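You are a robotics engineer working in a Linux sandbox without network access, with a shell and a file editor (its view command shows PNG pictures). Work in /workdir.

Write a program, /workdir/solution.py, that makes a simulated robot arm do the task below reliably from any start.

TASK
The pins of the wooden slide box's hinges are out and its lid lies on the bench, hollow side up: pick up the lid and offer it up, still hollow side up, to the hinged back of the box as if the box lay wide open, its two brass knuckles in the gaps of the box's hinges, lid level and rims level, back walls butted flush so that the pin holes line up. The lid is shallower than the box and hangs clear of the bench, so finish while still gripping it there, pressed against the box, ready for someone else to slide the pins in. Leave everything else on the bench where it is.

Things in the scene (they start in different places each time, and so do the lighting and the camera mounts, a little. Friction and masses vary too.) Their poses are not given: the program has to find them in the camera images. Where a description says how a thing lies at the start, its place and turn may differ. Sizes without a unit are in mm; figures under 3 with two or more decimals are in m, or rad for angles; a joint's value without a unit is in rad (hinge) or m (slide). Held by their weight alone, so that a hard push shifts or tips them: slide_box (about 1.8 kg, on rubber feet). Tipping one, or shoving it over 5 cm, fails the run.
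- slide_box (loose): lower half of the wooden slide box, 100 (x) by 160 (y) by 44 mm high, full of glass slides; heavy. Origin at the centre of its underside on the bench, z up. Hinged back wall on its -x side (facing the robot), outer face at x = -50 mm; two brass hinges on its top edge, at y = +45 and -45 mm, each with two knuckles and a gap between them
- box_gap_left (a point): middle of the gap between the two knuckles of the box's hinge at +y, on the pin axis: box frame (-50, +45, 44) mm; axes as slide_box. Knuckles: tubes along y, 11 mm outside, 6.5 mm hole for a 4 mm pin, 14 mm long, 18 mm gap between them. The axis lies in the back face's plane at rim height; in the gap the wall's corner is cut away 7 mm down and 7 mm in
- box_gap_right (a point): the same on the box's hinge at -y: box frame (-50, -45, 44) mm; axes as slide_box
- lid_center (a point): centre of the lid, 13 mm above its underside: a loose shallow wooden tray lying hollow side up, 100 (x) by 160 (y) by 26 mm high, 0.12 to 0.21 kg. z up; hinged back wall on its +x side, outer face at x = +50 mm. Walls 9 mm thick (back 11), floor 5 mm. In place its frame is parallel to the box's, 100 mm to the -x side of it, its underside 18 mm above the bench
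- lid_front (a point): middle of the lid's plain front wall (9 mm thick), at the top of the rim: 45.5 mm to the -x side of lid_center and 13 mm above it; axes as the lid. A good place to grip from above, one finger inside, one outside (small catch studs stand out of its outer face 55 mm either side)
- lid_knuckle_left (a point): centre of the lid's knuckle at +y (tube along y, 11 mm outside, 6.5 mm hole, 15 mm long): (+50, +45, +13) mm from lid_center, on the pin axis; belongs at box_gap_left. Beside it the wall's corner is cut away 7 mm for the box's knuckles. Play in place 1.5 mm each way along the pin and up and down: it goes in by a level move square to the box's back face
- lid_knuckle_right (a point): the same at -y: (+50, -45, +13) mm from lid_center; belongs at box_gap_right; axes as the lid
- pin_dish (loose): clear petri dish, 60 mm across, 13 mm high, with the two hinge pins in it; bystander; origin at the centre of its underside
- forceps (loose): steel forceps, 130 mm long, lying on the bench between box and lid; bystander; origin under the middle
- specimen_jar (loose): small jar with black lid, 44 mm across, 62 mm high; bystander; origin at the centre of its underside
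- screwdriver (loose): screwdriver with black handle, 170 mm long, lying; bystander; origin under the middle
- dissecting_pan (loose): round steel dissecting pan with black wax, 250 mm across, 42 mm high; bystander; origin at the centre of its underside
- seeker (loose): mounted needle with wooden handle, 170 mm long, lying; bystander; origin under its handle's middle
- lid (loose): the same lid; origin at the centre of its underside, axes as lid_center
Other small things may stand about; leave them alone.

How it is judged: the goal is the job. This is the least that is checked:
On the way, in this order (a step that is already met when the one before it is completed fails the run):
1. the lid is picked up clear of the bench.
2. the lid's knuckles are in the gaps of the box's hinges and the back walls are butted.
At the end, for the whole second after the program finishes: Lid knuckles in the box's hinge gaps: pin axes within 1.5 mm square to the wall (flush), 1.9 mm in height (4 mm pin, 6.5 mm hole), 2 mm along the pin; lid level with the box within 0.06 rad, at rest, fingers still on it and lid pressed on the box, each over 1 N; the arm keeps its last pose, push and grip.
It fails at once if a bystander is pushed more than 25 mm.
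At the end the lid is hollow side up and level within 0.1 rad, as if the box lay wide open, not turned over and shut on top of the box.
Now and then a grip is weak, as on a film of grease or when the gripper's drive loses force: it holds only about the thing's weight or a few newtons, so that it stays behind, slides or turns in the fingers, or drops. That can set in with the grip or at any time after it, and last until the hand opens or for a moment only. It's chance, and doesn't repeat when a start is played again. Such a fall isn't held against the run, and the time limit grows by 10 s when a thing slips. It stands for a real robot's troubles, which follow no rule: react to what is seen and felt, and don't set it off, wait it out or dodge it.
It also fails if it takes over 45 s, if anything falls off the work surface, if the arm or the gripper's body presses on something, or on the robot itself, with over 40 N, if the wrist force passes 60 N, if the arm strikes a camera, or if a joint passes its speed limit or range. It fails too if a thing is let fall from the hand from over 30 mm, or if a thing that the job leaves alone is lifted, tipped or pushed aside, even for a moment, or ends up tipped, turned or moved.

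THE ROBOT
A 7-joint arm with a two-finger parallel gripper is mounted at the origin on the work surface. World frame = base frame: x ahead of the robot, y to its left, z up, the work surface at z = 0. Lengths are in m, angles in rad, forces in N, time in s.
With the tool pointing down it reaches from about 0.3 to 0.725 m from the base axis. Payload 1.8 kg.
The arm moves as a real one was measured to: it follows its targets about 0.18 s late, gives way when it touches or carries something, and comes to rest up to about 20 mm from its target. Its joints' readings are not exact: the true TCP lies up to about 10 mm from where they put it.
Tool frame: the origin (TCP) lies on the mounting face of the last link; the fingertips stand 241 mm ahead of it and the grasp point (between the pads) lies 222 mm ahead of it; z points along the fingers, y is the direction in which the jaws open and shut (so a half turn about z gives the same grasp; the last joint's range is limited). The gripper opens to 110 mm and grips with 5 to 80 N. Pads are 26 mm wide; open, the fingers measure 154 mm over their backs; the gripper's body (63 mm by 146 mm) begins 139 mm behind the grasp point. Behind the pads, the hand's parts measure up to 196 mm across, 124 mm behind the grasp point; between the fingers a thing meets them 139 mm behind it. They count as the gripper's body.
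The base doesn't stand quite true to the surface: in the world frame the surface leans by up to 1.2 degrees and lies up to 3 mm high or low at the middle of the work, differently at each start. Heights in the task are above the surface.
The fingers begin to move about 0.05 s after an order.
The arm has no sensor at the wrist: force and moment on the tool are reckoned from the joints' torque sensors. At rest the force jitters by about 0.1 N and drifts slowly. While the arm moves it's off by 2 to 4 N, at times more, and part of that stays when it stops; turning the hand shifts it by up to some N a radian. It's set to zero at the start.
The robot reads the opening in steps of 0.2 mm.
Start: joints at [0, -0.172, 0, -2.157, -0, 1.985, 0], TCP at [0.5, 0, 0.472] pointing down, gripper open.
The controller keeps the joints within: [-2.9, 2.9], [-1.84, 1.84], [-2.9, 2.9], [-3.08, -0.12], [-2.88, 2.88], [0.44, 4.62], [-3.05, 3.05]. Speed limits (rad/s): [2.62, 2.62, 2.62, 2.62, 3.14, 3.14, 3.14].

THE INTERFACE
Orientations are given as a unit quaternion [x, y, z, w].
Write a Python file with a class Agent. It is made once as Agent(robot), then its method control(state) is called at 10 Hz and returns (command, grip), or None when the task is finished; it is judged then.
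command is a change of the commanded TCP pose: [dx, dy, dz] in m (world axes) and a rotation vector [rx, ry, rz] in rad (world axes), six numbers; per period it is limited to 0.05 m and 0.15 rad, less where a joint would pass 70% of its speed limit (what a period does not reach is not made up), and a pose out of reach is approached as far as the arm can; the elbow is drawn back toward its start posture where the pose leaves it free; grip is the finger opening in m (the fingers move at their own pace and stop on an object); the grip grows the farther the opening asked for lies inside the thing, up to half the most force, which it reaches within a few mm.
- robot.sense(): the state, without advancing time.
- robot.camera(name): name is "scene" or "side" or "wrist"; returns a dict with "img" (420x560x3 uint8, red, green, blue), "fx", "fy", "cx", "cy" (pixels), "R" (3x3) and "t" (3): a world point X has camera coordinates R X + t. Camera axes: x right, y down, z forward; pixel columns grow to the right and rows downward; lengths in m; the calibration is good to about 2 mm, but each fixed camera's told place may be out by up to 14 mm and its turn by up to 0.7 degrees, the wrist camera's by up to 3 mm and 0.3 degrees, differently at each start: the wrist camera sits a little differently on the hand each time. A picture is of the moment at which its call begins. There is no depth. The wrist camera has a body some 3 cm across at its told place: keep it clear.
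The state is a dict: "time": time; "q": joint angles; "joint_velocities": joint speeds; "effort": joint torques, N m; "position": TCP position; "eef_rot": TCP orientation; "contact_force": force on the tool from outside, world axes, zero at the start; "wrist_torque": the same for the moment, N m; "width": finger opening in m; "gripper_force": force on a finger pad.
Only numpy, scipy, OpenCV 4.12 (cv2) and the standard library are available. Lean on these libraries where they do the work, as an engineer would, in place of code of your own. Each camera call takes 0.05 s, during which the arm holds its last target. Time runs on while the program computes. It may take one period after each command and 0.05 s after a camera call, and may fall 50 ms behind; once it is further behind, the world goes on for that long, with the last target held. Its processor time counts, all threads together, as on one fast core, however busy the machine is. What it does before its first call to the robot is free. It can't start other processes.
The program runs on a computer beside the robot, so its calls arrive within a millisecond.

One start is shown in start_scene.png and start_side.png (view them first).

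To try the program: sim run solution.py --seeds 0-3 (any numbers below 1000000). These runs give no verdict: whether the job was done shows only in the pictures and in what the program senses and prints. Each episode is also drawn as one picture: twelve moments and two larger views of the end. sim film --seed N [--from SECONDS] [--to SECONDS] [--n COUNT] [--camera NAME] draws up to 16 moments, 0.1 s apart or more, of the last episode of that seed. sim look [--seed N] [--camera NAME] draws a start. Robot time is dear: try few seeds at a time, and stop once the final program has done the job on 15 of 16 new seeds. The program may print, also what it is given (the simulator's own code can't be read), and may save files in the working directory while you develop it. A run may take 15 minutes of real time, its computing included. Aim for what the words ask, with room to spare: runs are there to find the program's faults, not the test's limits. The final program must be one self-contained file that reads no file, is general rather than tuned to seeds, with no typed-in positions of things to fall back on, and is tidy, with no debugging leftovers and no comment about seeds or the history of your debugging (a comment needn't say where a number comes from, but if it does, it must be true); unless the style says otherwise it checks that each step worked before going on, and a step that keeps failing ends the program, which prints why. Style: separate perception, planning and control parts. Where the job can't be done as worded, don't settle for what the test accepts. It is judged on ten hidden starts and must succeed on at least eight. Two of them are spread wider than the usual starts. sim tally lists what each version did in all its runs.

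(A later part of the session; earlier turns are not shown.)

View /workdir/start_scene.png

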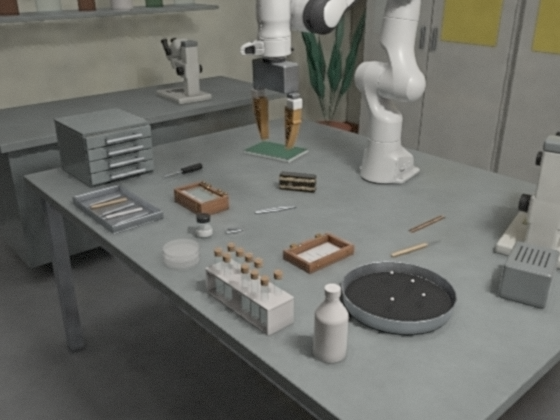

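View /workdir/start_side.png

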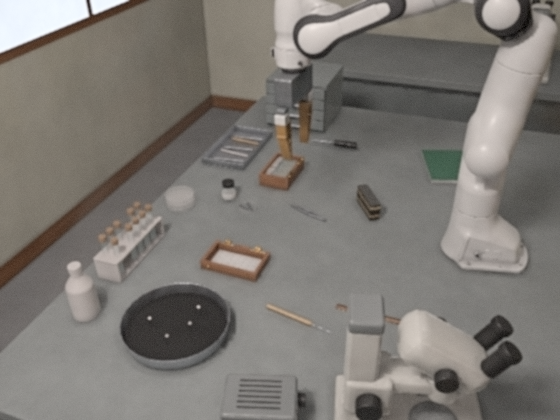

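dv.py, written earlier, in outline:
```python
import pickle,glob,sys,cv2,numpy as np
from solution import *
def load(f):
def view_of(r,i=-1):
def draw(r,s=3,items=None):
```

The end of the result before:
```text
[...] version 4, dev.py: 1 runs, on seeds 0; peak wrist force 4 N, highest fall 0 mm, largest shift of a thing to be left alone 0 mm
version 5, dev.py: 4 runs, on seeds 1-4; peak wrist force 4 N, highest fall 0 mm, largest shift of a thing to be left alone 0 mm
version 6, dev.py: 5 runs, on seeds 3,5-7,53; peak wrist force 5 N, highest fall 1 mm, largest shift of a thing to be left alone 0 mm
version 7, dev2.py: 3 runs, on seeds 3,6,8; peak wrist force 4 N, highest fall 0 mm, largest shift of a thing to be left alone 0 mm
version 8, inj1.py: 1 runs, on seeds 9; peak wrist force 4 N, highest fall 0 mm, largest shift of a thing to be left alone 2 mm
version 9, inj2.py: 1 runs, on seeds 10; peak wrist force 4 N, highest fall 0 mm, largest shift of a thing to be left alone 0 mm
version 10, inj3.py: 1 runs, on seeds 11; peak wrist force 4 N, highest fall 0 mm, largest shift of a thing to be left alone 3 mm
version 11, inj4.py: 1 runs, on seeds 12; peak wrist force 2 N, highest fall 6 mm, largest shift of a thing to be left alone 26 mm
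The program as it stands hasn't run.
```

```bash
cd /workdir && cat > tw.py <<'E'
from dv import *
L=load(sorted(glob.glob('d/r_*'))[int(sys.argv[1])])
for r in L[::int(sys.argv[2])]:
    st=r['st']; h=tool_pose(st['q'])@HAND
    print('%5.2f %-28s'%(st['time'],r['ph'][-28:]), np.round(st['q']*57.3), 'hand',h[:3,3]*1e3,'twist w %.2f'%twist_of(r['wanted']), 'lidyaw %.2f'%(yaw_of(r['lid']) if r['lid'] is not None else 0), 'g %.2f'%(yaw_of(r['grasp']) if r['grasp'] is not None else 0), 'w%.0f f%.0f'%(st['width']*1e3,st['gripper_force']))
E
python3 tw.py -1 4; python3 tw.py -2 6; ls pics | tail -20
```

```text
 0.00 survey/move                  [   0.  -10.   -0. -124.    0.  114.    0.] hand [499.3   0.  229.4] twist w 0.00 lidyaw 0.00 g 0.00 w111 f0
 0.40 survey/move                  [  -0.   -9.    0. -120.   -0.  111.   -0.] hand [507.6  -1.2 252.1] twist w 0.05 lidyaw 0.00 g 0.00 w110 f0
 0.80 survey/move                  [  0.  -4.  -0. -98.  -1.  96.  -3.] hand [548.8  -4.7 362.9] twist w 0.08 lidyaw 0.00 g 0.00 w110 f0
 1.43 inspect_box/inspect/move     [  0.   1.   0. -90.  -1.  92.  -3.] hand [566.6  -6.5 383.4] twist w 0.20 lidyaw -1.62 g 0.00 w110 f0
 1.82 inspect_box/inspect/move     [ -1.  -1.  -2. -97.  -1.  97. -19.] hand [565.2 -36.6 349.5] twist w 0.85 lidyaw -1.62 g 0.00 w110 f0
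 2.23 inspect_box/inspect/move     [  -6.   -2.   -8. -113.   -0.  112.  -59.] hand [ 541.4 -130.3  249. ] twist w 1.58 lidyaw -1.62 g 0.00 w110 f0
 2.62 inspect_box/inspect/move     [ -11.    2.  -12. -121.    1.  125.  -98.] hand [ 516.2 -211.7  157.7] twist w 1.88 lidyaw -1.62 g 0.00 w110 f0
 3.02 inspect_lid/inspect/move     [ -13.    5.  -12. -121.    1.  128. -107.] hand [ 511.2 -236.   130.8] twist w 1.84 lidyaw -1.62 g 0.00 w110 f0
 3.48 inspect_lid/inspect/move     [ -13.    4.   -9. -122.   -0.  127.  -99.] hand [ 515.3 -210.5  133.5] twist w 1.32 lidyaw -1.62 g 0.00 w110 f0
 3.88 inspect_lid/inspect/move     [  -7.    1.   -1. -126.   -2.  128.  -63.] hand [527.7 -77.3 129. ] twist w 0.63 lidyaw -1.62 g 0.00 w110 f0
 4.28 inspect_lid/inspect/move     [   1.    2.    6. -126.   -2.  128.  -23.] hand [533.2  59.6 126.1] twist w -0.05 lidyaw -1.62 g 0.00 w110 f0
 4.67 inspect_lid/inspect/move     [  11.    9.    9. -118.   -4.  128.   13.] hand [550.5 188.9 120.8] twist w -0.35 lidyaw -1.62 g 0.00 w110 f0
 5.08 pick_up/move                 [  14.   13.    9. -114.   -4.  128.   23.] hand [559.3 228.5 116.6] twist w -0.36 lidyaw -1.61 g 1.57 w110 f0
 5.53 pick_up/move                 [  15.   16.    8. -111.   -4.  128.   24.] hand [570.5 239.4 106.6] twist w -0.39 lidyaw -1.61 g 1.57 w33 f0
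 5.97 pick_up                      [  19.   25.    7. -104.   -5.  129.   26.] hand [594.9 273.1  65.2] twist w -0.40 lidyaw -1.61 g 1.57 w32 f0
 6.58 pick_up                      [  20.   27.    6. -105.   -5.  133.   26.] hand [597.1 271.6  36.3] twist w -0.40 lidyaw -1.61 g 1.57 w32 f0
 7.12 pick_up                      [  21.   29.    5. -105.   -5.  136.   26.] hand [596.6 272.4  12.6] twist w -0.40 lidyaw -1.61 g 1.57 w7 f40
 7.67 carry/move_lid               [  21.   29.    4. -105.   -5.  136.   26.] hand [598.2 272.8  16.2] twist w -0.40 lidyaw -1.61 g 1.57 w7 f40
 8.32 carry/move_lid               [  21.   24.    4. -102.   -4.  127.   26.] hand [599.8 273.8  85.7] twist w -0.35 lidyaw -1.62 g 1.57 w7 f40
 8.93 carry/move_lid               [  21.   11.    3. -121.   -3.  133.   20.] hand [524.9 230.4  80.7] twist w -0.19 lidyaw -1.54 g 1.57 w7 f40
 9.57 carry/move_lid               [  20.  -12.    2. -150.   -2.  138.   10.] hand [397.1 151.6  84.2] twist w 0.27 lidyaw -1.43 g 1.57 w7 f40
10.18 carry/move_lid               [  16.  -23.  -11. -160.   -7.  139.  -26.] hand [371.6  38.1  84.3] twist w 1.21 lidyaw -0.99 g 1.57 w7 f40
10.78 carry/move_lid               [  10.  -28.  -26. -162.  -18.  138.  -67.] hand [351.6 -85.6  85. ] twist w 1.87 lidyaw -0.49 g 1.57 w7 f40
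11.47 carry/move_lid               [   5.  -27.  -35. -161.  -23.  141.  -93.] hand [ 347.7 -165.2   82.7] twist w 1.90 lidyaw -0.21 g 1.57 w7 f40
11.97 let_go/put_down              [   6.  -21.  -35. -158.  -17.  144.  -97.] hand [ 359.9 -169.6   68.7] twist w 1.90 lidyaw -0.20 g 1.57 w7 f40
12.38 let_go/put_down              [   4.  -15.  -32. -159.  -14.  148.  -99.] hand [ 359.2 -165.6   44.1] twist w 1.90 lidyaw -0.20 g 1.57 w7 f40
12.78 let_go/put_down              [   2.  -10.  -29. -159.  -10.  151. -101.] hand [ 355.9 -165.2   21.6] twist w 1.90 lidyaw -0.20 g 1.57 w7 f40
13.18 let_go                       [  -2.   -9.  -25. -159.   -9.  152. -102.] hand [ 354.9 -168.    16.2] twist w 1.90 lidyaw -0.20 g 1.57 w30 f0
13.57 let_go/move                  [  -5.  -10.  -21. -158.   -8.  150. -103.] hand [ 354.  -165.8   22.7] twist w 1.90 lidyaw -0.20 g 1.57 w32 f0
13.97 inspect_lid/move             [  -9.  -19.  -17. -155.   -8.  138. -102.] hand [ 360.  -165.4   88.3] twist w 1.92 lidyaw -0.20 g 1.57 w32 f0
14.38 inspect_lid/move             [ -11.  -17.  -16. -149.   -7.  134. -105.] hand [ 378.8 -194.9  113.5] twist w 1.95 lidyaw -0.20 g 1.57 w32 f0
14.82 pick_up/move                 [ -13.  -14.  -15. -145.   -6.  133. -106.] hand [ 389.9 -212.1  116.3] twist w 1.76 lidyaw -0.19 g -1.57 w32 f0
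15.22 pick_up/move                 [ -16.  -14.  -11. -146.   -5.  133.  -92.] hand [ 387.4 -199.8  112.9] twist w 1.42 lidyaw -0.19 g -1.57 w32 f0
15.62 pick_up/move                 [ -19.  -15.   -6. -148.   -4.  134.  -73.] hand [ 383.6 -188.3  108.3] twist w 1.08 lidyaw -0.19 g -1.57 w32 f0
16.02 pick_up/move                 [ -22.  -15.   -3. -149.   -2.  134.  -54.] hand [ 379.9 -177.3  103.7] twist w 0.74 lidyaw -0.19 g -1.57 w32 f0
16.43 pick_up/move                 [ -24.  -16.    1. -151.   -1.  135.  -36.] hand [ 376.  -166.6   99.1] twist w 0.40 lidyaw -0.19 g -1.57 w32 f0
16.82 pick_up/move                 [ -26.  -17.    4. -152.    0.  136.  -17.] hand [ 371.9 -156.7   94.4] twist w 0.07 lidyaw -0.19 g -1.57 w32 f0
17.23 pick_up/move                 [ -27.  -17.    6. -154.    1.  136.    1.] hand [ 367.9 -147.1   89.7] twist w -0.27 lidyaw -0.19 g -1.57 w32 f0
17.62 pick_up/move                 [ -28.  -18.    9. -155.    2.  137.   20.] hand [ 364.2 -137.8   85. ] twist w -0.61 lidyaw -0.19 g -1.57 w32 f0
18.02 pick_up/move                 [ -29.  -19.   11. -157.    4.  138.   38.] hand [ 361.3 -128.7   80.3] twist w -0.95 lidyaw -0.19 g -1.57 w32 f0
18.43 pick_up/move                 [ -30.  -19.   13. -158.    5.  139.   57.] hand [ 359.8 -119.4   75.4] twist w -1.30 lidyaw -0.19 g -1.57 w32 f0
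18.82 pick_up/move                 [ -30.  -20.   16. -159.    5.  141.   74.] hand [ 360.9 -110.6   70.1] twist w -1.39 lidyaw -0.19 g -1.57 w32 f0
19.38 pick_up                      [ -30.  -18.   16. -160.    5.  144.   77.] hand [ 362.5 -110.7   58.1] twist w -1.39 lidyaw -0.19 g -1.57 w32 f0
19.98 pick_up                      [ -30.  -11.   15. -162.    3.  152.   79.] hand [ 362.9 -109.    18.9] twist w -1.40 lidyaw -0.19 g -1.57 w32 f0
20.52 pick_up                      [ -28.  -10.   14. -161.    3.  153.   79.] hand [ 364.8 -107.1   15.1] twist w -1.40 lidyaw -0.19 g -1.57 w7 f40
20.98 let_go                       [ -28.  -10.   13. -161.    2.  153.   79.] hand [ 364.4 -108.8   15.3] twist w -1.40 lidyaw -0.19 g -1.57 w30 f0
21.38 let_go/move                  [ -26.  -11.   11. -161.    2.  151.   79.] hand [ 363.5 -108.1   22.1] twist w -1.39 lidyaw -0.19 g -1.57 w32 f0
21.77 inspect_lid/move             [ -24.  -21.    9. -158.    2.  138.   79.] hand [ 367.9 -112.8   88.9] twist w -1.43 lidyaw -0.19 g -1.57 w32 f0
22.18 inspect_lid/move             [ -22.  -20.    9. -153.    2.  135.   82.] hand [397.1 -94.6 112.9] twist w -1.48 lidyaw -0.19 g -1.57 w32 f0
22.68 pick_up/move                 [ -20.  -17.    9. -149.    2.  134.   84.] hand [413.7 -84.9 115.7] twist w -1.43 lidyaw -0.19 g -1.57 w32 f0
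23.07 pick_up/move                 [ -21.  -19.    6. -158.    1.  140.   81.] hand [ 372.6 -106.2   77. ] twist w -1.39 lidyaw -0.19 g -1.57 w32 f0
23.62 pick_up                      [ -21.  -18.    5. -160.    1.  144.   80.] hand [ 363.4 -110.6   59.6] twist w -1.39 lidyaw -0.19 g -1.57 w32 f0
24.23 pick_up                      [ -21.  -11.    5. -162.   -1.  152.   81.] hand [ 362.6 -110.    19.3] twist w -1.39 lidyaw -0.19 g -1.57 w32 f0
24.73 pick_up                      [ -20.  -10.    4. -162.   -1.  153.   81.] hand [ 363.7 -109.8   15.1] twist w -1.39 lidyaw -0.19 g -1.57 w6 f40
25.32 let_go/put_down              [ -20.  -12.    4. -161.   -1.  150.   81.] hand [ 364.6 -111.    29.3] twist w -1.39 lidyaw -0.19 g -1.57 w6 f24
25.77 let_go                       [ -20.  -17.    4. -161.   -1.  146.   81.] hand [ 365.6 -111.9   55.9] twist w -1.39 lidyaw -0.19 g -1.57 w29 f0
26.18 let_go/move                  [ -19.  -17.    3. -160.   -1.  145.   81.] hand [ 361.6 -110.8   54.5] twist w -1.38 lidyaw -0.19 g -1.57 w32 f0
26.57 inspect_lid/move             [ -19.  -23.    3. -159.   -1.  138.   81.] hand [ 366.5 -112.5   95.5] twist w -1.45 lidyaw -0.19 g -1.57 w32 f0
26.98 inspect_lid/move             [ -16.  -18.    4. -150.   -0.  134.   84.] hand [409.6 -95.  118.3] twist w -1.48 lidyaw -0.19 g -1.57 w32 f0
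27.57 pick_up/move                 [ -16.  -16.    4. -148.   -0.  134.   85.] hand [417.6 -91.1 115.9] twist w -1.43 lidyaw -0.19 g -1.57 w32 f0
27.97 pick_up/move                 [ -16.  -18.    2. -157.   -0.  141.   82.] hand [ 378.3 -103.4   76.3] twist w -1.39 lidyaw -0.19 g -1.57 w32 f0
28.52 pick_up                      [ -17.  -17.    1. -160.   -1.  145.   81.] hand [ 370.6 -107.3   60. ] twist w -1.39 lidyaw -0.19 g -1.57 w32 f0
29.12 pick_up                      [ -17.  -10.    1. -161.   -1.  152.   82.] hand [ 369.9 -106.5   20. ] twist w -1.39 lidyaw -0.19 g -1.57 w32 f0
29.62 pick_up                      [ -17.   -9.    1. -161.   -1.  153.   82.] hand [ 370.8 -106.5   15.4] twist w -1.39 lidyaw -0.19 g -1.57 w6 f40
30.22 carry/move_lid               [ -17.  -11.    1. -160.   -1.  150.   82.] hand [ 371.6 -107.6   29.5] twist w -1.39 lidyaw -0.19 g -1.57 w6 f40
30.67 let_go/put_down              [ -17.  -19.    1. -159.   -1.  143.   82.] hand [ 373.5 -110.3   75.7] twist w -1.39 lidyaw -0.19 g -1.57 w9 f4
31.07 let_go/put_down              [ -17.  -16.    1. -161.   -1.  147.   82.] hand [ 369.  -107.9   48.1] twist w -1.39 lidyaw -0.19 g -1.57 w9 f5
31.47 let_go/put_down              [ -17.  -11.    1. -161.   -1.  152.   82.] hand [ 371.3 -107.4   24.9] twist w -1.39 lidyaw -0.19 g -1.57 w9 f3
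31.87 let_go                       [ -17.   -9.    1. -161.   -1.  153.   82.] hand [ 371.6 -107.4   17. ] twist w -1.39 lidyaw -0.19 g -1.57 w18 f0
32.27 let_go/move                  [ -17.  -10.    1. -160.   -1.  153.   82.] hand [ 371.7 -107.6   17.7] twist w -1.40 lidyaw -0.19 g -1.57 w32 f0
32.67                              [ -17.  -18.    1. -157.   -1.  141.   82.] hand [ 375.2 -111.3   75.5] twist w -1.39 lidyaw -0.19 g -1.57 w32 f0
 0.00 survey/move                  [   0.  -10.   -0. -124.    0.  114.   -0.] hand [499.3   0.  229.4] twist w 0.00 lidyaw 0.00 g 0.00 w111 f0
 0.60 survey/move                  [  -0.   -7.   -0. -110.   -1.  104.   -2.] hand [527.   -3.  305.7] twist w 0.07 lidyaw 0.00 g 0.00 w110 f0
 1.57 inspect_box/inspect/move     [  0.   1.  -0. -89.  -1.  91.  -3.] hand [566.5  -6.5 384. ] twist w 0.13 lidyaw -1.60 g 0.00 w110 f0
 2.17 inspect_box/inspect/move     [   5.    0.    4. -102.   -1.  104.  -19.] hand [570.5  79.9 301.7] twist w 0.59 lidyaw -1.60 g 0.00 w110 f0
 2.77 inspect_box/inspect/move     [  13.   10.    9. -112.   -3.  123.  -45.] hand [560.9 220.1 153.3] twist w 0.95 lidyaw -1.60 g 0.00 w110 f0
 3.42 inspect_lid/inspect/move     [  15.   14.    9. -111.   -4.  125.  -51.] hand [563.3 244.2 128.2] twist w 0.90 lidyaw -1.60 g 0.00 w110 f0
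 4.02 inspect_lid/inspect/move     [  11.    2.    0. -127.   -2.  129.  -45.] hand [525.2  94.5 123.7] twist w 0.73 lidyaw -1.60 g 0.00 w110 f0
 4.62 inspect_lid/inspect/move     [  -3.   -9.  -10. -140.   -4.  132.  -37.] hand [ 455.5 -107.8  120. ] twist w 0.66 lidyaw -1.60 g 0.00 w110 f0
 5.22 inspect_lid/inspect/move     [ -16.   -8.  -16. -139.   -4.  133.  -34.] hand [ 402.3 -259.3  117.2] twist w 0.63 lidyaw -1.60 g 0.00 w110 f0
 5.87 pick_up/move                 [ -16.   -3.  -12. -139.   -2.  137.  -29.] hand [ 428.4 -236.2   90.4] twist w 0.50 lidyaw -1.61 g 1.57 w32 f0
 6.67 pick_up                      [ -17.    3.   -9. -139.   -1.  144.  -27.] hand [ 445.5 -217.8   44.1] twist w 0.50 lidyaw -1.61 g 1.57 w32 f0
 7.52 pick_up                      [ -18.    8.   -7. -140.   -0.  149.  -27.] hand [ 446.1 -216.1    8.3] twist w 0.50 lidyaw -1.61 g 1.57 w7 f40
 8.37 carry/move_lid               [ -19.    4.   -6. -138.   -1.  143.  -27.] hand [ 448.7 -215.    40.9] twist w 0.49 lidyaw -1.61 g 1.57 w7 f40
 9.32 carry/move_lid               [ -16.   -6.    1. -144.   -1.  139.  -24.] hand [ 439.2 -126.5   78.1] twist w 0.43 lidyaw -1.48 g 1.57 w7 f40
10.27 carry/move_lid               [  -2.  -13.    9. -152.    2.  140.  -27.] hand [416.3  48.5  80.4] twist w 0.50 lidyaw -1.08 g 1.57 w7 f40
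11.07 let_go/put_down              [  12.   -8.   16. -146.    2.  140.  -32.] hand [402.6 210.9  81.5] twist w 0.61 lidyaw -0.62 g 1.57 w8 f8
11.67 let_go/put_down              [  21.    2.   18. -133.   -2.  136.  -36.] hand [405.6 323.2  85.2] twist w 0.68 lidyaw -0.32 g 1.57 w8 f7
12.27 let_go/put_down              [  24.    5.   15. -132.   -3.  138.  -36.] hand [407.9 327.2  66.4] twist w 0.68 lidyaw -0.29 g 1.57 w8 f7
12.87 let_go/put_down              [  27.    9.   12. -133.   -4.  143.  -36.] hand [406.9 327.7  29.5] twist w 0.68 lidyaw -0.29 g 1.57 w8 f7
13.47 let_go                       [  30.   12.    9. -134.   -5.  146.  -36.] hand [408.3 329.7  11.2] twist w 0.68 lidyaw -0.29 g 1.57 w30 f0
14.07 let_go/move                  [  30.    8.    9. -132.   -3.  140.  -37.] hand [411.8 330.2  50. ] twist w 0.69 lidyaw -0.29 g 1.57 w32 f0
14.67 inspect_lid/move             [  31.    1.    4. -131.   -2.  133.  -42.] hand [433.  292.9 103. ] twist w 0.79 lidyaw -0.29 g 1.57 w32 f0
15.38 pick_up/move                 [  30.    1.    3. -130.   -1.  132.  -37.] hand [442.3 280.8 111.1] twist w 0.44 lidyaw -0.29 g -1.57 w32 f0
15.97 pick_up/move                 [  32.    3.    3. -129.   -2.  131.   -9.] hand [437.3 298.  103.9] twist w -0.07 lidyaw -0.29 g -1.57 w32 f0
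16.57 pick_up/move                 [  34.    5.    2. -127.   -1.  131.   20.] hand [434.3 312.3  97.1] twist w -0.58 lidyaw -0.29 g -1.57 w32 f0
17.18 pick_up/move                 [  36.    7.    1. -125.   -0.  131.   48.] hand [430.5 325.6  90.3] twist w -1.08 lidyaw -0.29 g -1.57 w32 f0
17.77 pick_up/move                 [  38.    8.    0. -125.    1.  132.   75.] hand [427.8 339.7  83.4] twist w -1.59 lidyaw -0.29 g -1.57 w32 f0
18.38 pick_up/move                 [  40.    9.   -1. -125.    2.  134.  104.] hand [426.  354.5  76.7] twist w -2.09 lidyaw -0.29 g -1.57 w32 f0
18.98 pick_up/move                 [  43.   10.   -2. -125.    2.  137.  133.] hand [424.2 372.5  69.9] twist w -2.51 lidyaw -0.29 g -1.57 w32 f0
19.77 pick_up                      [  44.   13.   -3. -126.    1.  141.  143.] hand [423.3 378.7  44.3] twist w -2.51 lidyaw -0.29 g -1.57 w32 f0
20.68 pick_up                      [  44.   16.   -2. -126.    2.  145.  142.] hand [422.6 381.   15.5] twist w -2.51 lidyaw -0.29 g -1.57 w32 f0
21.52 pick_up                      [  44.   17.   -2. -127.    2.  146.  142.] hand [420.8 384.   10.6] twist w -2.51 lidyaw -0.29 g -1.57 w7 f40
22.38 carry/move_lid               [  44.   14.   -2. -124.    0.  140.  144.] hand [422.4 383.2  40.1] twist w -2.51 lidyaw -0.28 g -1.57 w7 f40
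23.43 mate/line_up                 [  45.   15.   -2. -120.   -3.  135.  147.] hand [431.5 391.5  60.5] twist w -2.51 lidyaw -0.29 g -1.57 w7 f40
24.38 mate/line_up                 [  45.   19.   -2. -120.   -3.  140.  147.] hand [433.5 392.6  19.1] twist w -2.51 lidyaw -0.29 g -1.57 w7 f40
25.27 mate/line_up                 [  45.   19.   -2. -120.   -3.  140.  147.] hand [437.  392.6  21.9] twist w -2.51 lidyaw -0.29 g -1.57 w7 f40
26.23 mate/insert                  [  45.   19.   -2. -120.   -3.  140.  147.] hand [437.5 391.3  22. ] twist w -2.51 lidyaw -0.29 g -1.57 w7 f40
27.12 mate/insert                  [  44.   19.   -2. -120.   -3.  139.  146.] hand [440.3 388.3  23.4] twist w -2.50 lidyaw -0.29 g -1.57 w7 f40
28.02 mate/insert                  [  44.   19.   -2. -120.   -2.  139.  146.] hand [440.4 388.6  23.1] twist w -2.49 lidyaw -0.29 g -1.57 w7 f40
28.93 mate/insert                  [  44.   19.   -2. -120.   -2.  139.  146.] hand [440.3 388.4  23.3] twist w -2.49 lidyaw -0.29 g -1.57 w7 f40
29.82 mate/line_up                 [  44.   19.   -2. -120.   -2.  139.  146.] hand [439.8 388.3  22.4] twist w -2.51 lidyaw -0.29 g -1.57 w7 f40
30.73 mate/line_up                 [  44.   19.   -2. -120.   -3.  140.  147.] hand [438.2 389.7  22.1] twist w -2.51 lidyaw -0.29 g -1.57 w7 f40
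31.68 mate/insert                  [  44.   19.   -2. -120.   -3.  140.  147.] hand [439.1 390.4  22.8] twist w -2.50 lidyaw -0.29 g -1.57 w7 f40
32.58 mate/insert                  [  44.   19.   -2. -120.   -3.  139.  147.] hand [440.5 389.5  22.5] twist w -2.49 lidyaw -0.29 g -1.57 w7 f40
33.48 mate/insert                  [  44.   19.   -2. -120.   -2.  139.  146.] hand [440.6 389.6  22.5] twist w -2.50 lidyaw -0.29 g -1.57 w7 f40
34.38 mate/line_up                 [  44.   19.   -2. -120.   -2.  139.  146.] hand [440.5 389.5  22.8] twist w -2.51 lidyaw -0.29 g -1.57 w7 f40
35.27 mate/line_up                 [  44.   19.   -1. -120.   -3.  140.  147.] hand [438.6 390.4  22.1] twist w -2.51 lidyaw -0.29 g -1.57 w7 f40
36.23 mate/insert                  [  44.   19.   -1. -120.   -3.  140.  147.] hand [438.2 391.1  22.7] twist w -2.50 lidyaw -0.29 g -1.57 w7 f40
37.12 mate/insert                  [  44.   19.   -1. -120.   -3.  140.  147.] hand [440.6 389.5  22.7] twist w -2.50 lidyaw -0.29 g -1.57 w7 f40
38.02 mate/insert                  [  44.   19.   -1. -120.   -3.  139.  146.] hand [440.6 389.5  22.6] twist w -2.50 lidyaw -0.29 g -1.57 w7 f40
38.92 mate/line_up                 [  44.   19.   -1. -120.   -3.  139.  146.] hand [440.4 389.3  22.7] twist w -2.51 lidyaw -0.29 g -1.57 w7 f40
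39.83 mate/line_up                 [  44.   19.   -1. -120.   -3.  140.  147.] hand [438.8 390.2  21.7] twist w -2.51 lidyaw -0.29 g -1.57 w7 f40
40.73 mate/insert                  [  44.   19.   -1. -120.   -3.  140.  147.] hand [436.9 391.1  22.5] twist w -2.51 lidyaw -0.29 g -1.57 w7 f40
41.67 mate/insert                  [  44.   19.   -1. -120.   -3.  140.  147.] hand [438.8 389.8  23.5] twist w -2.50 lidyaw -0.29 g -1.57 w7 f40
42.58 mate/insert                  [  44.   19.   -1. -120.   -3.  139.  147.] hand [440.6 389.5  21.8] twist w -2.50 lidyaw -0.29 g -1.57 w7 f40
43.48 mate/insert                  [  44.   19.   -1. -120.   -3.  139.  146.] hand [440.6 389.5  21.8] twist w -2.49 lidyaw -0.29 g -1.57 w7 f40
look_60.png
look_61.png
look_62.png
look_63.png
look_64.png
look_65.png
look_66.png
look_67.png
look_68.png
look_69.png
look_70.png
look_71.png
look_72.png
look_73.png
look_74.png
look_75.png
look_76.png
part_0_1.png
part_1_0.png
part_2_1.png
```

```bash
cd /workdir && ls -t pics | head -8; python3 dv.py -1 11 12.2;  python3 dv.py -1 20 21; python3 dv.py -1 24.5 26; python3 dv.py -1 29.5 31; sim film --seed 12 --from 12 --to 33 --n 16 --camera scene
```

```text
film_23_12.png
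film_22_11.png
film_21_10.png
film_20_9.png
film_19_8.png
film_19_6.png
film_19_3.png
film_16_53.png
11.07 carry/move_lid        l40/0.66 rel[-31.1  14.4  56.2  23.   13.1 -70.5] held[ 2.5  0.9 -3.3 -0.  65.7  4.1] box[ 0. -0.  0. -0. -0. -0.] F[ 1.4 -0.6 -3.4] g40
11.22 carry/move_lid        l40/0.66 b27/0.96 rel[-30.    1.9  53.6   6.  -20.5 -22.5] held[ 2.8  1.2 -4.8 -8.4 45.3 -1.3] box[ 0.2 -0.2  0.  -0.7  0.6  1.8] F[-0.4 -3.9 -2.2] g40
11.47 carry/move_lid        l42/0.68 b30/0.91 rel[-30.2   1.9  51.8   4.7 -20.  -14.7] held[ 2.8  1.2 -4.8 -8.  44.7 -1.4] box[ 0.2 -0.1  0.1 -1.4  1.   1.6] F[-0.5 -1.3  1.2] g40
11.62 let_go/put_down       l41/0.67 rel[-29.9   0.3  53.6  18.4 -62.7 -10.6] held[ 3.   1.3 -5.5 -8.7 37.5 -1. ] box[ 0.2 -0.1  0.1 -1.4  1.   1.6] F[-1.   1.3 -1.1] g40
11.78 let_go/put_down        rel[-25.6  -0.3  51.1  23.3 -58.3  -9.7] held[ 3.   1.3 -5.5 -8.7 37.5 -1. ] box[ 0.2 -0.1  0.1 -1.4  1.   1.6] F[-0.6  0.3  2.9] g40
11.88 let_go/put_down        rel[-21.9  -1.6  47.   21.7 -53.3  -9.1] held[ 3.   1.3 -5.5 -8.7 37.5 -1. ] box[ 0.2 -0.1  0.1 -1.4  1.   1.6] F[-0.3 -1.5 -0.3] g40
11.97 let_go/put_down        rel[-20.3  -1.2  41.   19.9 -47.3  -8. ] held[ 3.   1.3 -5.5 -8.7 37.5 -1. ] box[ 0.2 -0.1  0.1 -1.4  1.   1.6] F[ 0.7 -1.4 -1. ] g40
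12.07 let_go/put_down        rel[-20.2   0.8  34.1  18.7 -40.4  -6.2] held[ 3.   1.3 -5.5 -8.7 37.5 -1. ] box[ 0.2 -0.1  0.1 -1.4  1.   1.6] F[ 0.1 -1.5 -2.6] g40
12.18 let_go/put_down        rel[-20.3   2.2  27.4  17.3 -34.   -5. ] held[ 3.   1.3 -5.5 -8.7 37.5 -1. ] box[ 0.2 -0.1  0.1 -1.4  1.   1.6] F[ 0.6 -1.1 -0.6] g40
20.12 pick_up               l79/0.98 e[-2.4 -0.2  0.8 -2.4  4.6 -4.5] F[-0.6  3.   0.6]
20.27 pick_up               l82/0.96 e[-1.6  0.2  0.6 -0.5  4.1 -4.5] F[1.2 3.4 1.3]
20.43 pick_up                e[-0.9  0.3  1.1  0.4  2.5 -4.9] F[-0.1  3.4  1.7]
20.52 pick_up                e[-0.5  0.3  1.2  0.7  1.5 -5. ] F[ 0.4  4.2 -0.3]
20.62 pick_up                e[-0.5  0.2  1.2  0.6  1.5 -4.3] F[-0.4  4.9 -1.1]
20.73 let_go                l67/0.91 e[-0.8 -0.6  1.2 -2.2  2.4  0.8] F[ 0.1  3.9 -2. ]
20.88 let_go                 e[-1.  -1.4  1.3 -3.8  2.9  4. ] F[-0.4  2.7 -0.8]
20.98 let_go                 e[-0.9 -1.3  1.4 -2.8  2.4  3.4] F[-1.   2.3 -1. ]
24.52 pick_up                e[-1.  -0.7  1.3 -3.9  3.7 -1.2] F[0.1 1.4 1.6]
24.62 pick_up                e[-0.8 -0.8  1.3 -3.8  2.9 -1.7] F[0.1 2.4 1.1]
24.73 pick_up                e[-0.8 -0.8  1.3 -3.6  2.9 -1.9] F[0.4 2.5 1.6]
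24.82 carry/move_lid        l69/0.92 l70/0.93 rel[-27.7  -0.  -17.3  -1.   -4.3   5.9] held[ 0.1  1.2 -1.1  3.4  3.4  2.7] box[ 0.2 -0.1  0.1 -1.4  1.   1.6] F[-0.4  2.5  1.8] g24
25.02 carry/move_lid        l71/0.95 rel[-27.7  -0.  -17.3  -0.7  -4.2   5.7] held[ 0.1  1.2 -1.1  3.5  3.5  2.7] box[ 0.2 -0.1  0.1 -1.4  1.   1.6] F[0.  2.6 1.1] g24
25.18 carry/move_lid        l73/0.97 rel[-27.1  -0.2 -16.1   2.3   6.9   5.2] held[ 0.2  1.1 -2.6  6.7 14.2  2.3] box[ 0.2 -0.1  0.1 -1.4  1.   1.6] F[-1.6  1.5 -1.5] g24
25.32 let_go/put_down       l74/0.97 rel[-25.9  -2.1   2.9  -5.6  -1.6   2.4] held[ 0.1  0.5 -8.5 76.3 38.5 -2.9] box[ 0.2 -0.1  0.1 -1.4  1.   1.6] F[-3.6  0.6 -3.4] g24
25.48 let_go/put_down        rel[-24.6  -2.6  16.1  -7.2  -2.7   2.3] held[ 0.1  0.5 -8.5 76.3 38.5 -2.9] box[ 0.2 -0.1  0.1 -1.4  1.   1.6] F[-0.9  2.8 -0.2] g24
25.57 let_go                 e[ 3.9 -3.7 12.1 -9.4 -2.8 -2.6] F[-1.4  4.8  2.5]
25.68 let_go                 e[  3.7  -3.4  14.  -11.8  -9.6  -1.6] F[-2.4  4.2  2.7]
25.77 let_go                 e[  1.4  -2.3  10.2 -10.8  -8.5  -0.9] F[-2.7  3.3 -0.1]
25.88 let_go/move            e[-1.  -1.  -2.7 -6.5 -2.3 -0.6] F[-0.8  3.1  0.1]
25.98 let_go/move            e[ -1.7  -0.1 -21.9  -1.4   3.1  -0.6] F[-0.5  3.2 -0. ]
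29.52 pick_up                e[-0.2  0.7  1.5 -2.5  1.7  0.8] F[-3.4  3.2 -0.9]
29.62 pick_up                e[-0.2  0.7  1.5 -2.5  1.7  0.8] F[-3.3  3.5 -0.9]
29.72 carry/move_lid        l71/0.93 l71/0.93 rel[-21.2   3.1 -17.4  -4.6  -2.5   7.2] held[ 0.2 -0.5 -1.5 -0.8  5.6 -0.3] box[ 0.2 -0.1  0.1 -1.4  1.   1.6] F[-4.   2.7 -0.9] g40
29.92 carry/move_lid        l73/0.96 rel[-21.2   3.1 -17.4  -4.2  -2.9   7.2] held[ 0.1 -0.5 -1.5 -0.5  5.1 -0.3] box[ 0.2 -0.1  0.1 -1.4  1.   1.6] F[-3.9  2.7 -1. ] g40
30.07 carry/move_lid        l73/0.96 rel[-20.6   3.  -15.9   0.5   6.9   7.1] held[ 0.2 -0.5 -2.7  4.5 14.6 -0.3] box[ 0.2 -0.1  0.1 -1.4  1.   1.6] F[-1.5  2.4 -2.8] g40
30.22 carry/move_lid        l73/0.96 rel[-20.    2.5  -6.3   1.4  24.5   5.9] held[ 0.2 -0.5 -3.8  5.8 26.6 -1.1] box[ 0.2 -0.1  0.1 -1.4  1.   1.6] F[-1.6  2.6 -2.2] g40
30.37 let_go/put_down        rel[-18.4   2.3  16.3  -5.8  -3.    6.6] held[ 0.2 -0.5 -3.8  5.8 26.6 -1.1] box[ 0.2 -0.1  0.1 -1.4  1.   1.6] F[-1.8  1.4 -1.1] g9
30.47 let_go/put_down        rel[-17.9   1.9  30.3  -7.4  -9.7   6.2] held[ 0.2 -0.5 -3.8  5.8 26.6 -1.1] box[ 0.2 -0.1  0.1 -1.4  1.   1.6] F[-3.1  3.3 -1. ] g5
30.57 let_go/put_down        rel[-17.8   1.6  42.2  -9.1 -19.9   5.9] held[ 0.2 -0.5 -3.8  5.8 26.6 -1.1] box[ 0.2 -0.1  0.1 -1.4  1.   1.6] F[-2.1  1.   0.6] g4
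30.67 let_go/put_down        rel[-17.9   1.5  46.2 -10.3 -29.4   5.8] held[ 0.2 -0.5 -3.8  5.8 26.6 -1.1] box[ 0.2 -0.1  0.1 -1.4  1.   1.6] F[-2.7  3.8  0. ] g4
30.77 let_go/put_down        rel[-19.7   1.7  42.1 -10.2 -30.    5.9] held[ 0.2 -0.5 -3.8  5.8 26.6 -1.1] box[ 0.2 -0.1  0.1 -1.4  1.   1.6] F[-2.8  3.6 -1.1] g5
30.87 let_go/put_down        rel[-21.6   2.   34.   -9.4 -26.9   6.1] held[ 0.2 -0.5 -3.8  5.8 26.6 -1.1] box[ 0.2 -0.1  0.1 -1.4  1.   1.6] F[-1.2  3.2 -0.2] g4
30.97 let_go/put_down        rel[-22.6   2.3  25.4  -8.5 -22.7   6.3] held[ 0.2 -0.5 -3.8  5.8 26.6 -1.1] box[ 0.2 -0.1  0.1 -1.4  1.   1.6] F[-1.7  3.2 -0.8] g5
picture: /workdir/pics/part_3_12.png
```

View /workdir/pics/part_3_12.png

View /workdir/pics/film_23_12.png

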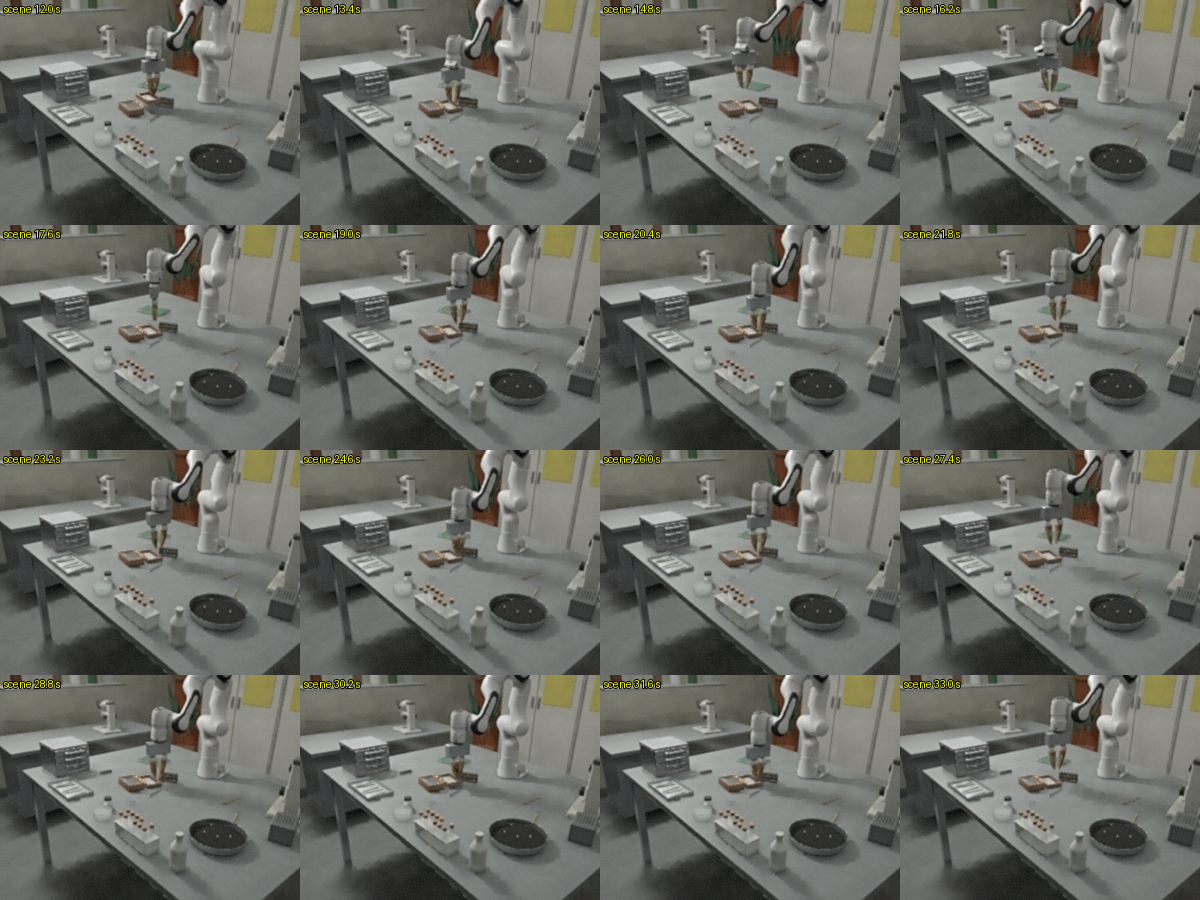

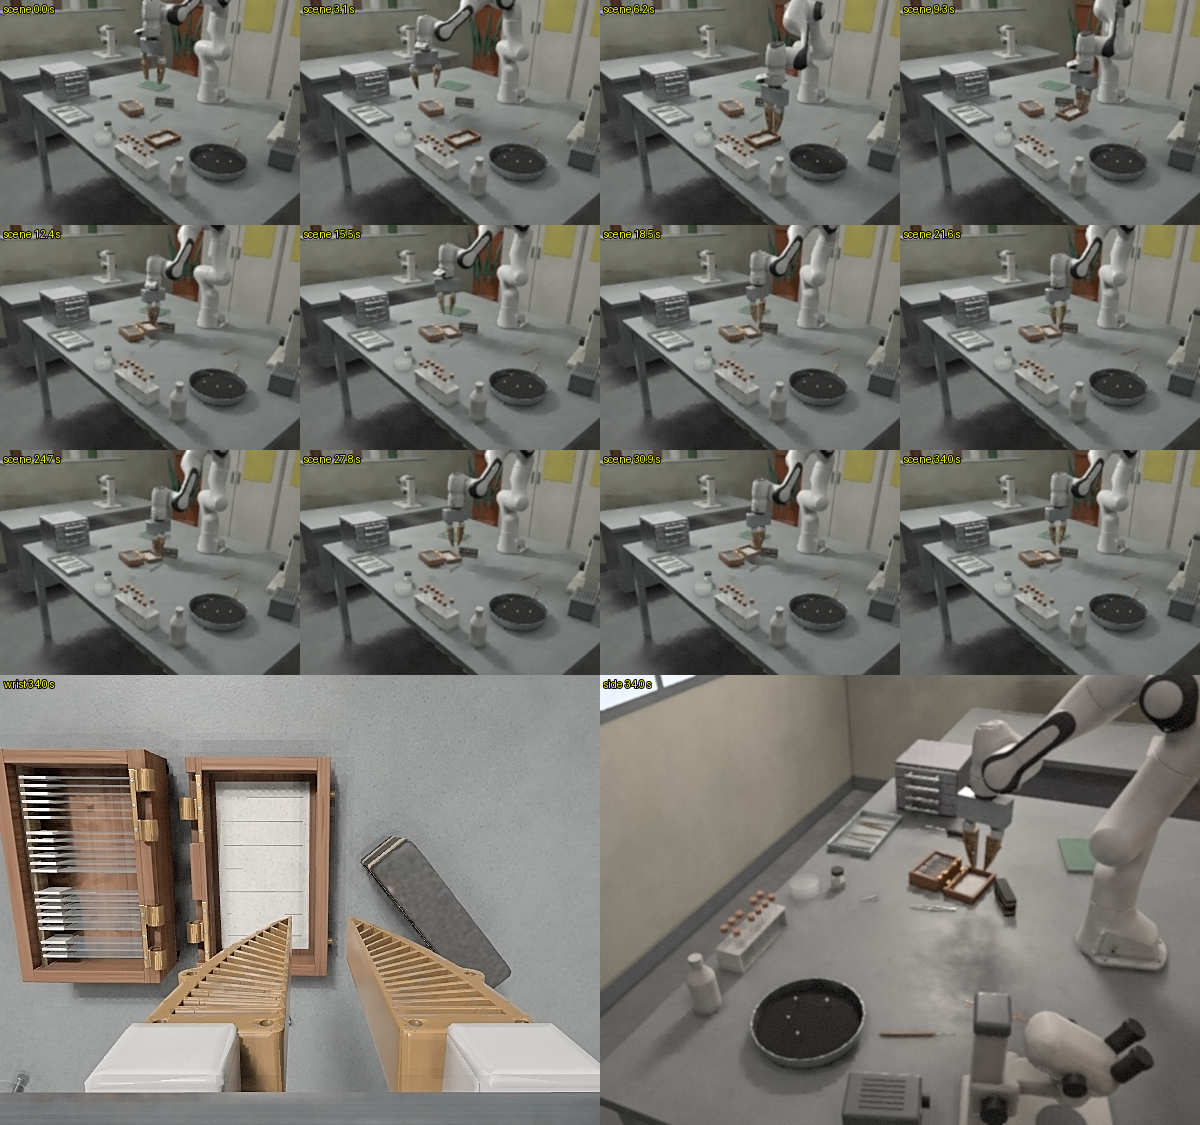

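```bash
cd /workdir && cat > st.py <<'E'
from dv import *
L=load(sorted(glob.glob('d/r_*'))[-1])
S=[r for r in L if r['shots']]
print([(round(r['st']['time'],1)) for r in S])
box=L[-1]['sv']
def top(r,h):
    v=view_of(r); xs=np.arange(-300,120,1.)*MM; ys=np.arange(160,-160,-1.)*MM
    G=np.stack([*np.meshgrid(xs,ys),np.full((len(ys),len(xs)),h-0.044)],-1)
    p=v.project(apply(box,G)).astype(np.float32); o=cv2.remap(r['shots'][-1][1]['img'][...,::-1].copy(),p,None,cv2.INTER_LINEAR)
    cv2.rectangle(o,(200,80),(300,240),(0,255,0),1); cv2.line(o,(186,80),(186,240),(0,0,255),1)
    cv2.putText(o,'%.1f h%d'%(r['st']['time'],h*1e3),(5,15),0,.5,(0,255,255),1); return o
pick=lambda t:min(S,key=lambda r:abs(r['st']['time']-t))
R=[pick(t) for t in (1.3,3.0,14.7,22.5,27.3)]
cv2.imwrite('z.png',np.vstack([np.hstack([top(r,h) for r in R[:4]]) for h in (0,0.03,0.05)]))
E
python3 st.py; sim film --seed 12 --from 11 --to 21 --n 12 --camera side
```

View /workdir/z.png

```text
[1.1, 3.0, 5.1, 6.0, 6.4, 6.9, 7.3, 7.7, 8.1, 8.6, 9.1, 9.6, 10.0, 10.5, 10.9, 18.9, 19.4, 19.8, 20.3, 20.7, 23.5, 23.9, 24.4, 24.8, 25.3, 28.4, 28.8, 29.3, 29.7, 30.2]
picture: /workdir/pics/part_4_12.png
```

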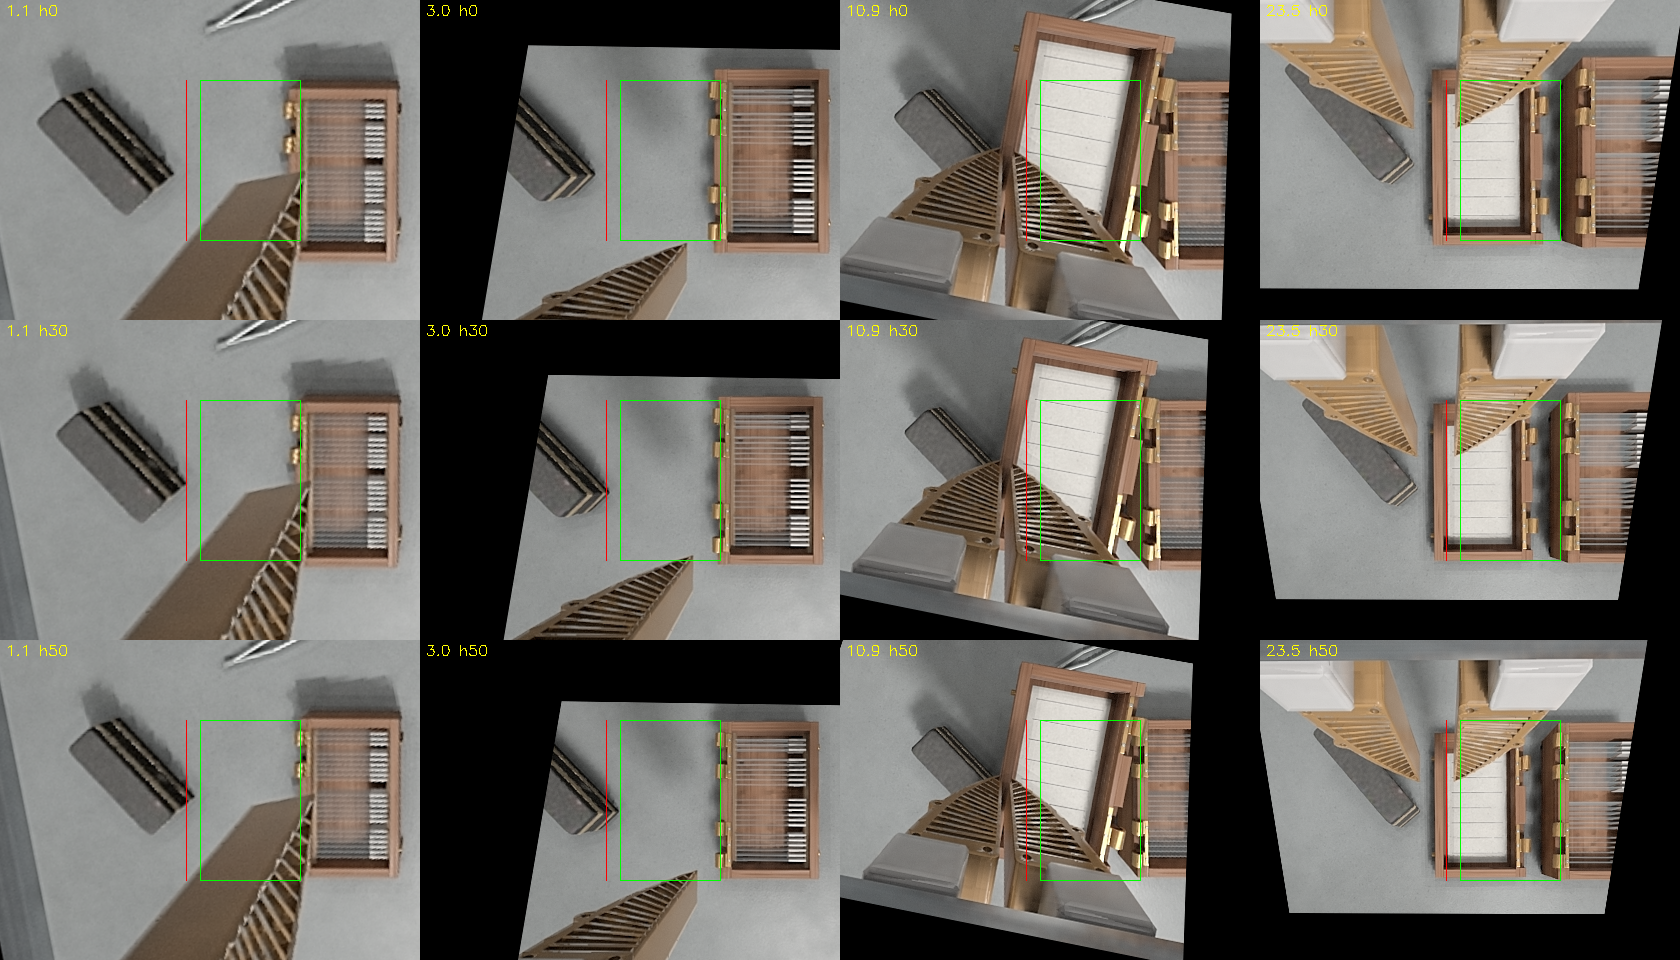

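```bash
cd /workdir && cat > ev2.py <<'E'
from dv import *
for i,f in enumerate(sorted(glob.glob('d/r_*'))):
    L=load(f)
    ev=[k for k in range(1,len(L)) if L[k]['ph'].startswith('let_go') and not L[k-1]['ph'].startswith('let_go')]
    print(i,f,len(L),L[-1]['st']['time'],[round(L[k]['st']['time'],1) for k in ev])
    if i>=15: continue
    for k in ev:
        for r in L[k-3:k+22:1]:
            st=r['st']; print('   %5.2f %-20s w%.1f f%.0f z%.0f'%(st['time'],r['ph'][-20:],st['width']*1e3,st['gripper_force'],(tool_pose(st['q'])@HAND)[2,3]*1e3), to_six(r['grasp']@r['held'])*1e3 if r['held'] is not None else '')
            if st['width']>.02: break
E
python3 ev2.py
```

```text
0 d/r_1799219214977968148.pk 126 16.625 []
1 d/r_1799219290774819278.pk 126 16.6667 []
2 d/r_1799219290778687273.pk 139 18.2417 []
3 d/r_1799219290873902297.pk 123 16.2417 []
4 d/r_1799219290876524844.pk 137 18.1083 []
5 d/r_1799219524255181877.pk 128 16.9417 []
6 d/r_1799219524379061150.pk 148 19.5417 []
7 d/r_1799219524631880426.pk 193 24.225 [7.8]
    7.28 carry/move_lid       w6.2 f40 z12 [-0.9 -0.1  0.7  4.3  4.9  0.8]
    7.47 carry/move_lid       w6.2 f40 z12 [-0.9 -0.1  0.7  3.4  4.1  0.4]
    7.62 carry/move_lid       w6.2 f40 z15 [-0.9 -0.3 -0.6 11.  11.  -0.1]
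    7.78 let_go/put_down      w6.0 f40 z26 [-0.5 -0.6 -5.  68.2 35.9 -4.6]
    7.92 let_go/put_down      w6.0 f40 z44 [-0.5 -0.6 -5.  68.2 35.9 -4.6]
    8.03 let_go/put_down      w6.0 f40 z54 [-0.5 -0.6 -5.  68.2 35.9 -4.6]
    8.12 let_go/put_down      w6.0 f40 z56 [-0.5 -0.6 -5.  68.2 35.9 -4.6]
    8.22 let_go/put_down      w6.0 f40 z51 [-0.5 -0.6 -5.  68.2 35.9 -4.6]
    8.32 let_go/put_down      w6.0 f40 z42 [-0.5 -0.6 -5.  68.2 35.9 -4.6]
    8.43 let_go/put_down      w6.0 f40 z34 [-0.5 -0.6 -5.  68.2 35.9 -4.6]
    8.53 let_go/put_down      w6.0 f40 z26 [-0.5 -0.6 -5.  68.2 35.9 -4.6]
    8.62 let_go/put_down      w6.0 f40 z19 [-0.5 -0.6 -5.  68.2 35.9 -4.6]
    8.72 let_go/put_down      w6.0 f40 z15 [-0.5 -0.6 -5.  68.2 35.9 -4.6]
    8.82 let_go/put_down      w6.0 f40 z15 [-0.5 -0.6 -5.  68.2 35.9 -4.6]
    8.93 let_go/put_down      w6.0 f40 z15 [-0.5 -0.6 -5.  68.2 35.9 -4.6]
    9.03 let_go/put_down      w6.0 f40 z16 [-0.5 -0.6 -5.  68.2 35.9 -4.6]
    9.12 let_go/put_down      w6.0 f40 z16 [-0.5 -0.6 -5.  68.2 35.9 -4.6]
    9.22 let_go/put_down      w6.0 f40 z16 [-0.5 -0.6 -5.  68.2 35.9 -4.6]
    9.32 let_go/put_down      w6.0 f40 z16 [-0.5 -0.6 -5.  68.2 35.9 -4.6]
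    9.43 let_go/put_down      w6.0 f40 z16 [-0.5 -0.6 -5.  68.2 35.9 -4.6]
    9.53 let_go/put_down      w6.0 f40 z16 [-0.5 -0.6 -5.  68.2 35.9 -4.6]
    9.62 let_go/put_down      w6.0 f40 z16 [-0.5 -0.6 -5.  68.2 35.9 -4.6]
    9.72 let_go/put_down      w6.0 f40 z16 [-0.5 -0.6 -5.  68.2 35.9 -4.6]
    9.82 let_go/put_down      w6.0 f40 z16 [-0.5 -0.6 -5.  68.2 35.9 -4.6]
    9.93 let_go/put_down      w6.0 f40 z16 [-0.5 -0.6 -5.  68.2 35.9 -4.6]
8 d/r_1799219524632584976.pk 150 19.7083 []
9 d/r_1799219576417707081.pk 141 18.775 []
10 d/r_1799219690924856927.pk 195 27.0667 []
11 d/r_1799219691244156317.pk 215 29.4917 []
12 d/r_1799219691487349742.pk 203 28.0167 []
13 d/r_1799219838915112526.pk 245 30.4167 [10.8, 18.6]
   10.32 carry/move_lid       w6.7 f40 z80 [-0.8 -0.9  0.4  8.9 19.3  1.8]
   10.47 carry/move_lid       w6.7 f40 z79 [-0.8 -0.9  0.3  9.1 20.2  1.7]
   10.62 carry/move_lid       w6.7 f40 z80 [-0.8 -0.9  0.4  9.3 20.   1.6]
   10.77 let_go/put_down      w8.2 f8 z80 [-0.8 -0.9  0.4  9.3 20.   1.6]
   10.87 let_go/put_down      w8.9 f5 z80 [-0.8 -0.9  0.4  9.3 20.   1.6]
   10.97 let_go/put_down      w8.9 f6 z80 [-0.8 -0.9  0.4  9.3 20.   1.6]
   11.07 let_go/put_down      w8.9 f5 z80 [-0.8 -0.9  0.4  9.3 20.   1.6]
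   11.17 let_go/put_down      w8.9 f6 z80 [-0.8 -0.9  0.4  9.3 20.   1.6]
   11.27 let_go/put_down      w8.9 f5 z81 [-0.8 -0.9  0.4  9.3 20.   1.6]
   11.37 let_go/put_down      w8.9 f5 z81 [-0.8 -0.9  0.4  9.3 20.   1.6]
   11.47 let_go/put_down      w8.9 f5 z81 [-0.8 -0.9  0.4  9.3 20.   1.6]
   11.57 let_go/put_down      w8.9 f5 z81 [-0.8 -0.9  0.4  9.3 20.   1.6]
   11.67 let_go/put_down      w8.9 f5 z81 [-0.8 -0.9  0.4  9.3 20.   1.6]
   11.77 let_go/put_down      w8.9 f5 z81 [-0.8 -0.9  0.4  9.3 20.   1.6]
   11.87 let_go/put_down      w8.9 f5 z81 [-0.8 -0.9  0.4  9.3 20.   1.6]
   11.97 let_go/put_down      w8.9 f5 z81 [-0.8 -0.9  0.4  9.3 20.   1.6]
   12.07 let_go/put_down      w8.9 f5 z81 [-0.8 -0.9  0.4  9.3 20.   1.6]
   12.17 let_go/put_down      w8.9 f5 z81 [-0.8 -0.9  0.4  9.3 20.   1.6]
   12.27 let_go/put_down      w8.9 f5 z81 [-0.8 -0.9  0.4  9.3 20.   1.6]
   12.37 let_go/put_down      w8.9 f5 z81 [-0.8 -0.9  0.4  9.3 20.   1.6]
   12.47 let_go/put_down      w8.9 f5 z81 [-0.8 -0.9  0.4  9.3 20.   1.6]
   12.57 let_go/put_down      w8.9 f5 z81 [-0.8 -0.9  0.4  9.3 20.   1.6]
   12.67 let_go/put_down      w8.9 f5 z82 [-0.8 -0.9  0.4  9.3 20.   1.6]
   12.77 let_go/put_down      w8.9 f5 z82 [-0.8 -0.9  0.4  9.3 20.   1.6]
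   12.87 let_go/put_down      w8.9 f5 z82 [-0.8 -0.9  0.4  9.3 20.   1.6]
   18.27 pick_up              w22.9 f0 z16 
14 d/r_1799219944547544508.pk 283 36.3083 [8.1, 20.1, 25.1]
    7.76 pick_up              w22.9 f0 z11 
   19.66 mate/insert          w6.2 f40 z31 [ 1.3 -0.4 -1.7 14.9 20.6  3.9]
   19.81 mate/insert          w6.2 f40 z30 [ 1.3 -0.4 -1.7 14.8 20.6  3.8]
   19.96 mate/insert          w6.2 f40 z30 [ 1.3 -0.4 -1.7 14.9 20.7  3.9]
   20.11 let_go/put_down      w8.0 f10 z31 [ 1.3 -0.4 -1.7 14.9 20.7  3.9]
   20.21 let_go/put_down      w8.9 f3 z31 [ 1.3 -0.4 -1.7 14.9 20.7  3.9]
   20.31 let_go/put_down      w8.9 f3 z31 [ 1.3 -0.4 -1.7 14.9 20.7  3.9]
   20.41 let_go/put_down      w8.9 f5 z30 [ 1.3 -0.4 -1.7 14.9 20.7  3.9]
   20.51 let_go/put_down      w8.9 f5 z29 [ 1.3 -0.4 -1.7 14.9 20.7  3.9]
   20.61 let_go/put_down      w8.9 f5 z29 [ 1.3 -0.4 -1.7 14.9 20.7  3.9]
   20.71 let_go/put_down      w8.9 f5 z30 [ 1.3 -0.4 -1.7 14.9 20.7  3.9]
   20.81 let_go/put_down      w8.9 f5 z30 [ 1.3 -0.4 -1.7 14.9 20.7  3.9]
   20.91 let_go/put_down      w8.9 f5 z29 [ 1.3 -0.4 -1.7 14.9 20.7  3.9]
   21.01 let_go/put_down      w8.9 f4 z24 [ 1.3 -0.4 -1.7 14.9 20.7  3.9]
   21.11 let_go/put_down      w8.9 f3 z18 [ 1.3 -0.4 -1.7 14.9 20.7  3.9]
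   21.21 let_go               w8.9 f2 z14 
   21.31 let_go               w18.0 f0 z13 
   21.41 let_go               w30.2 f0 z13 
   24.76 pick_up              w22.9 f0 z12 
15 d/r_1799220043426660269.pk 335 44.075 [10.9]
16 d/r_1799220208463656508.pk 281 32.6667 [11.6, 20.7, 25.3, 30.4]
```

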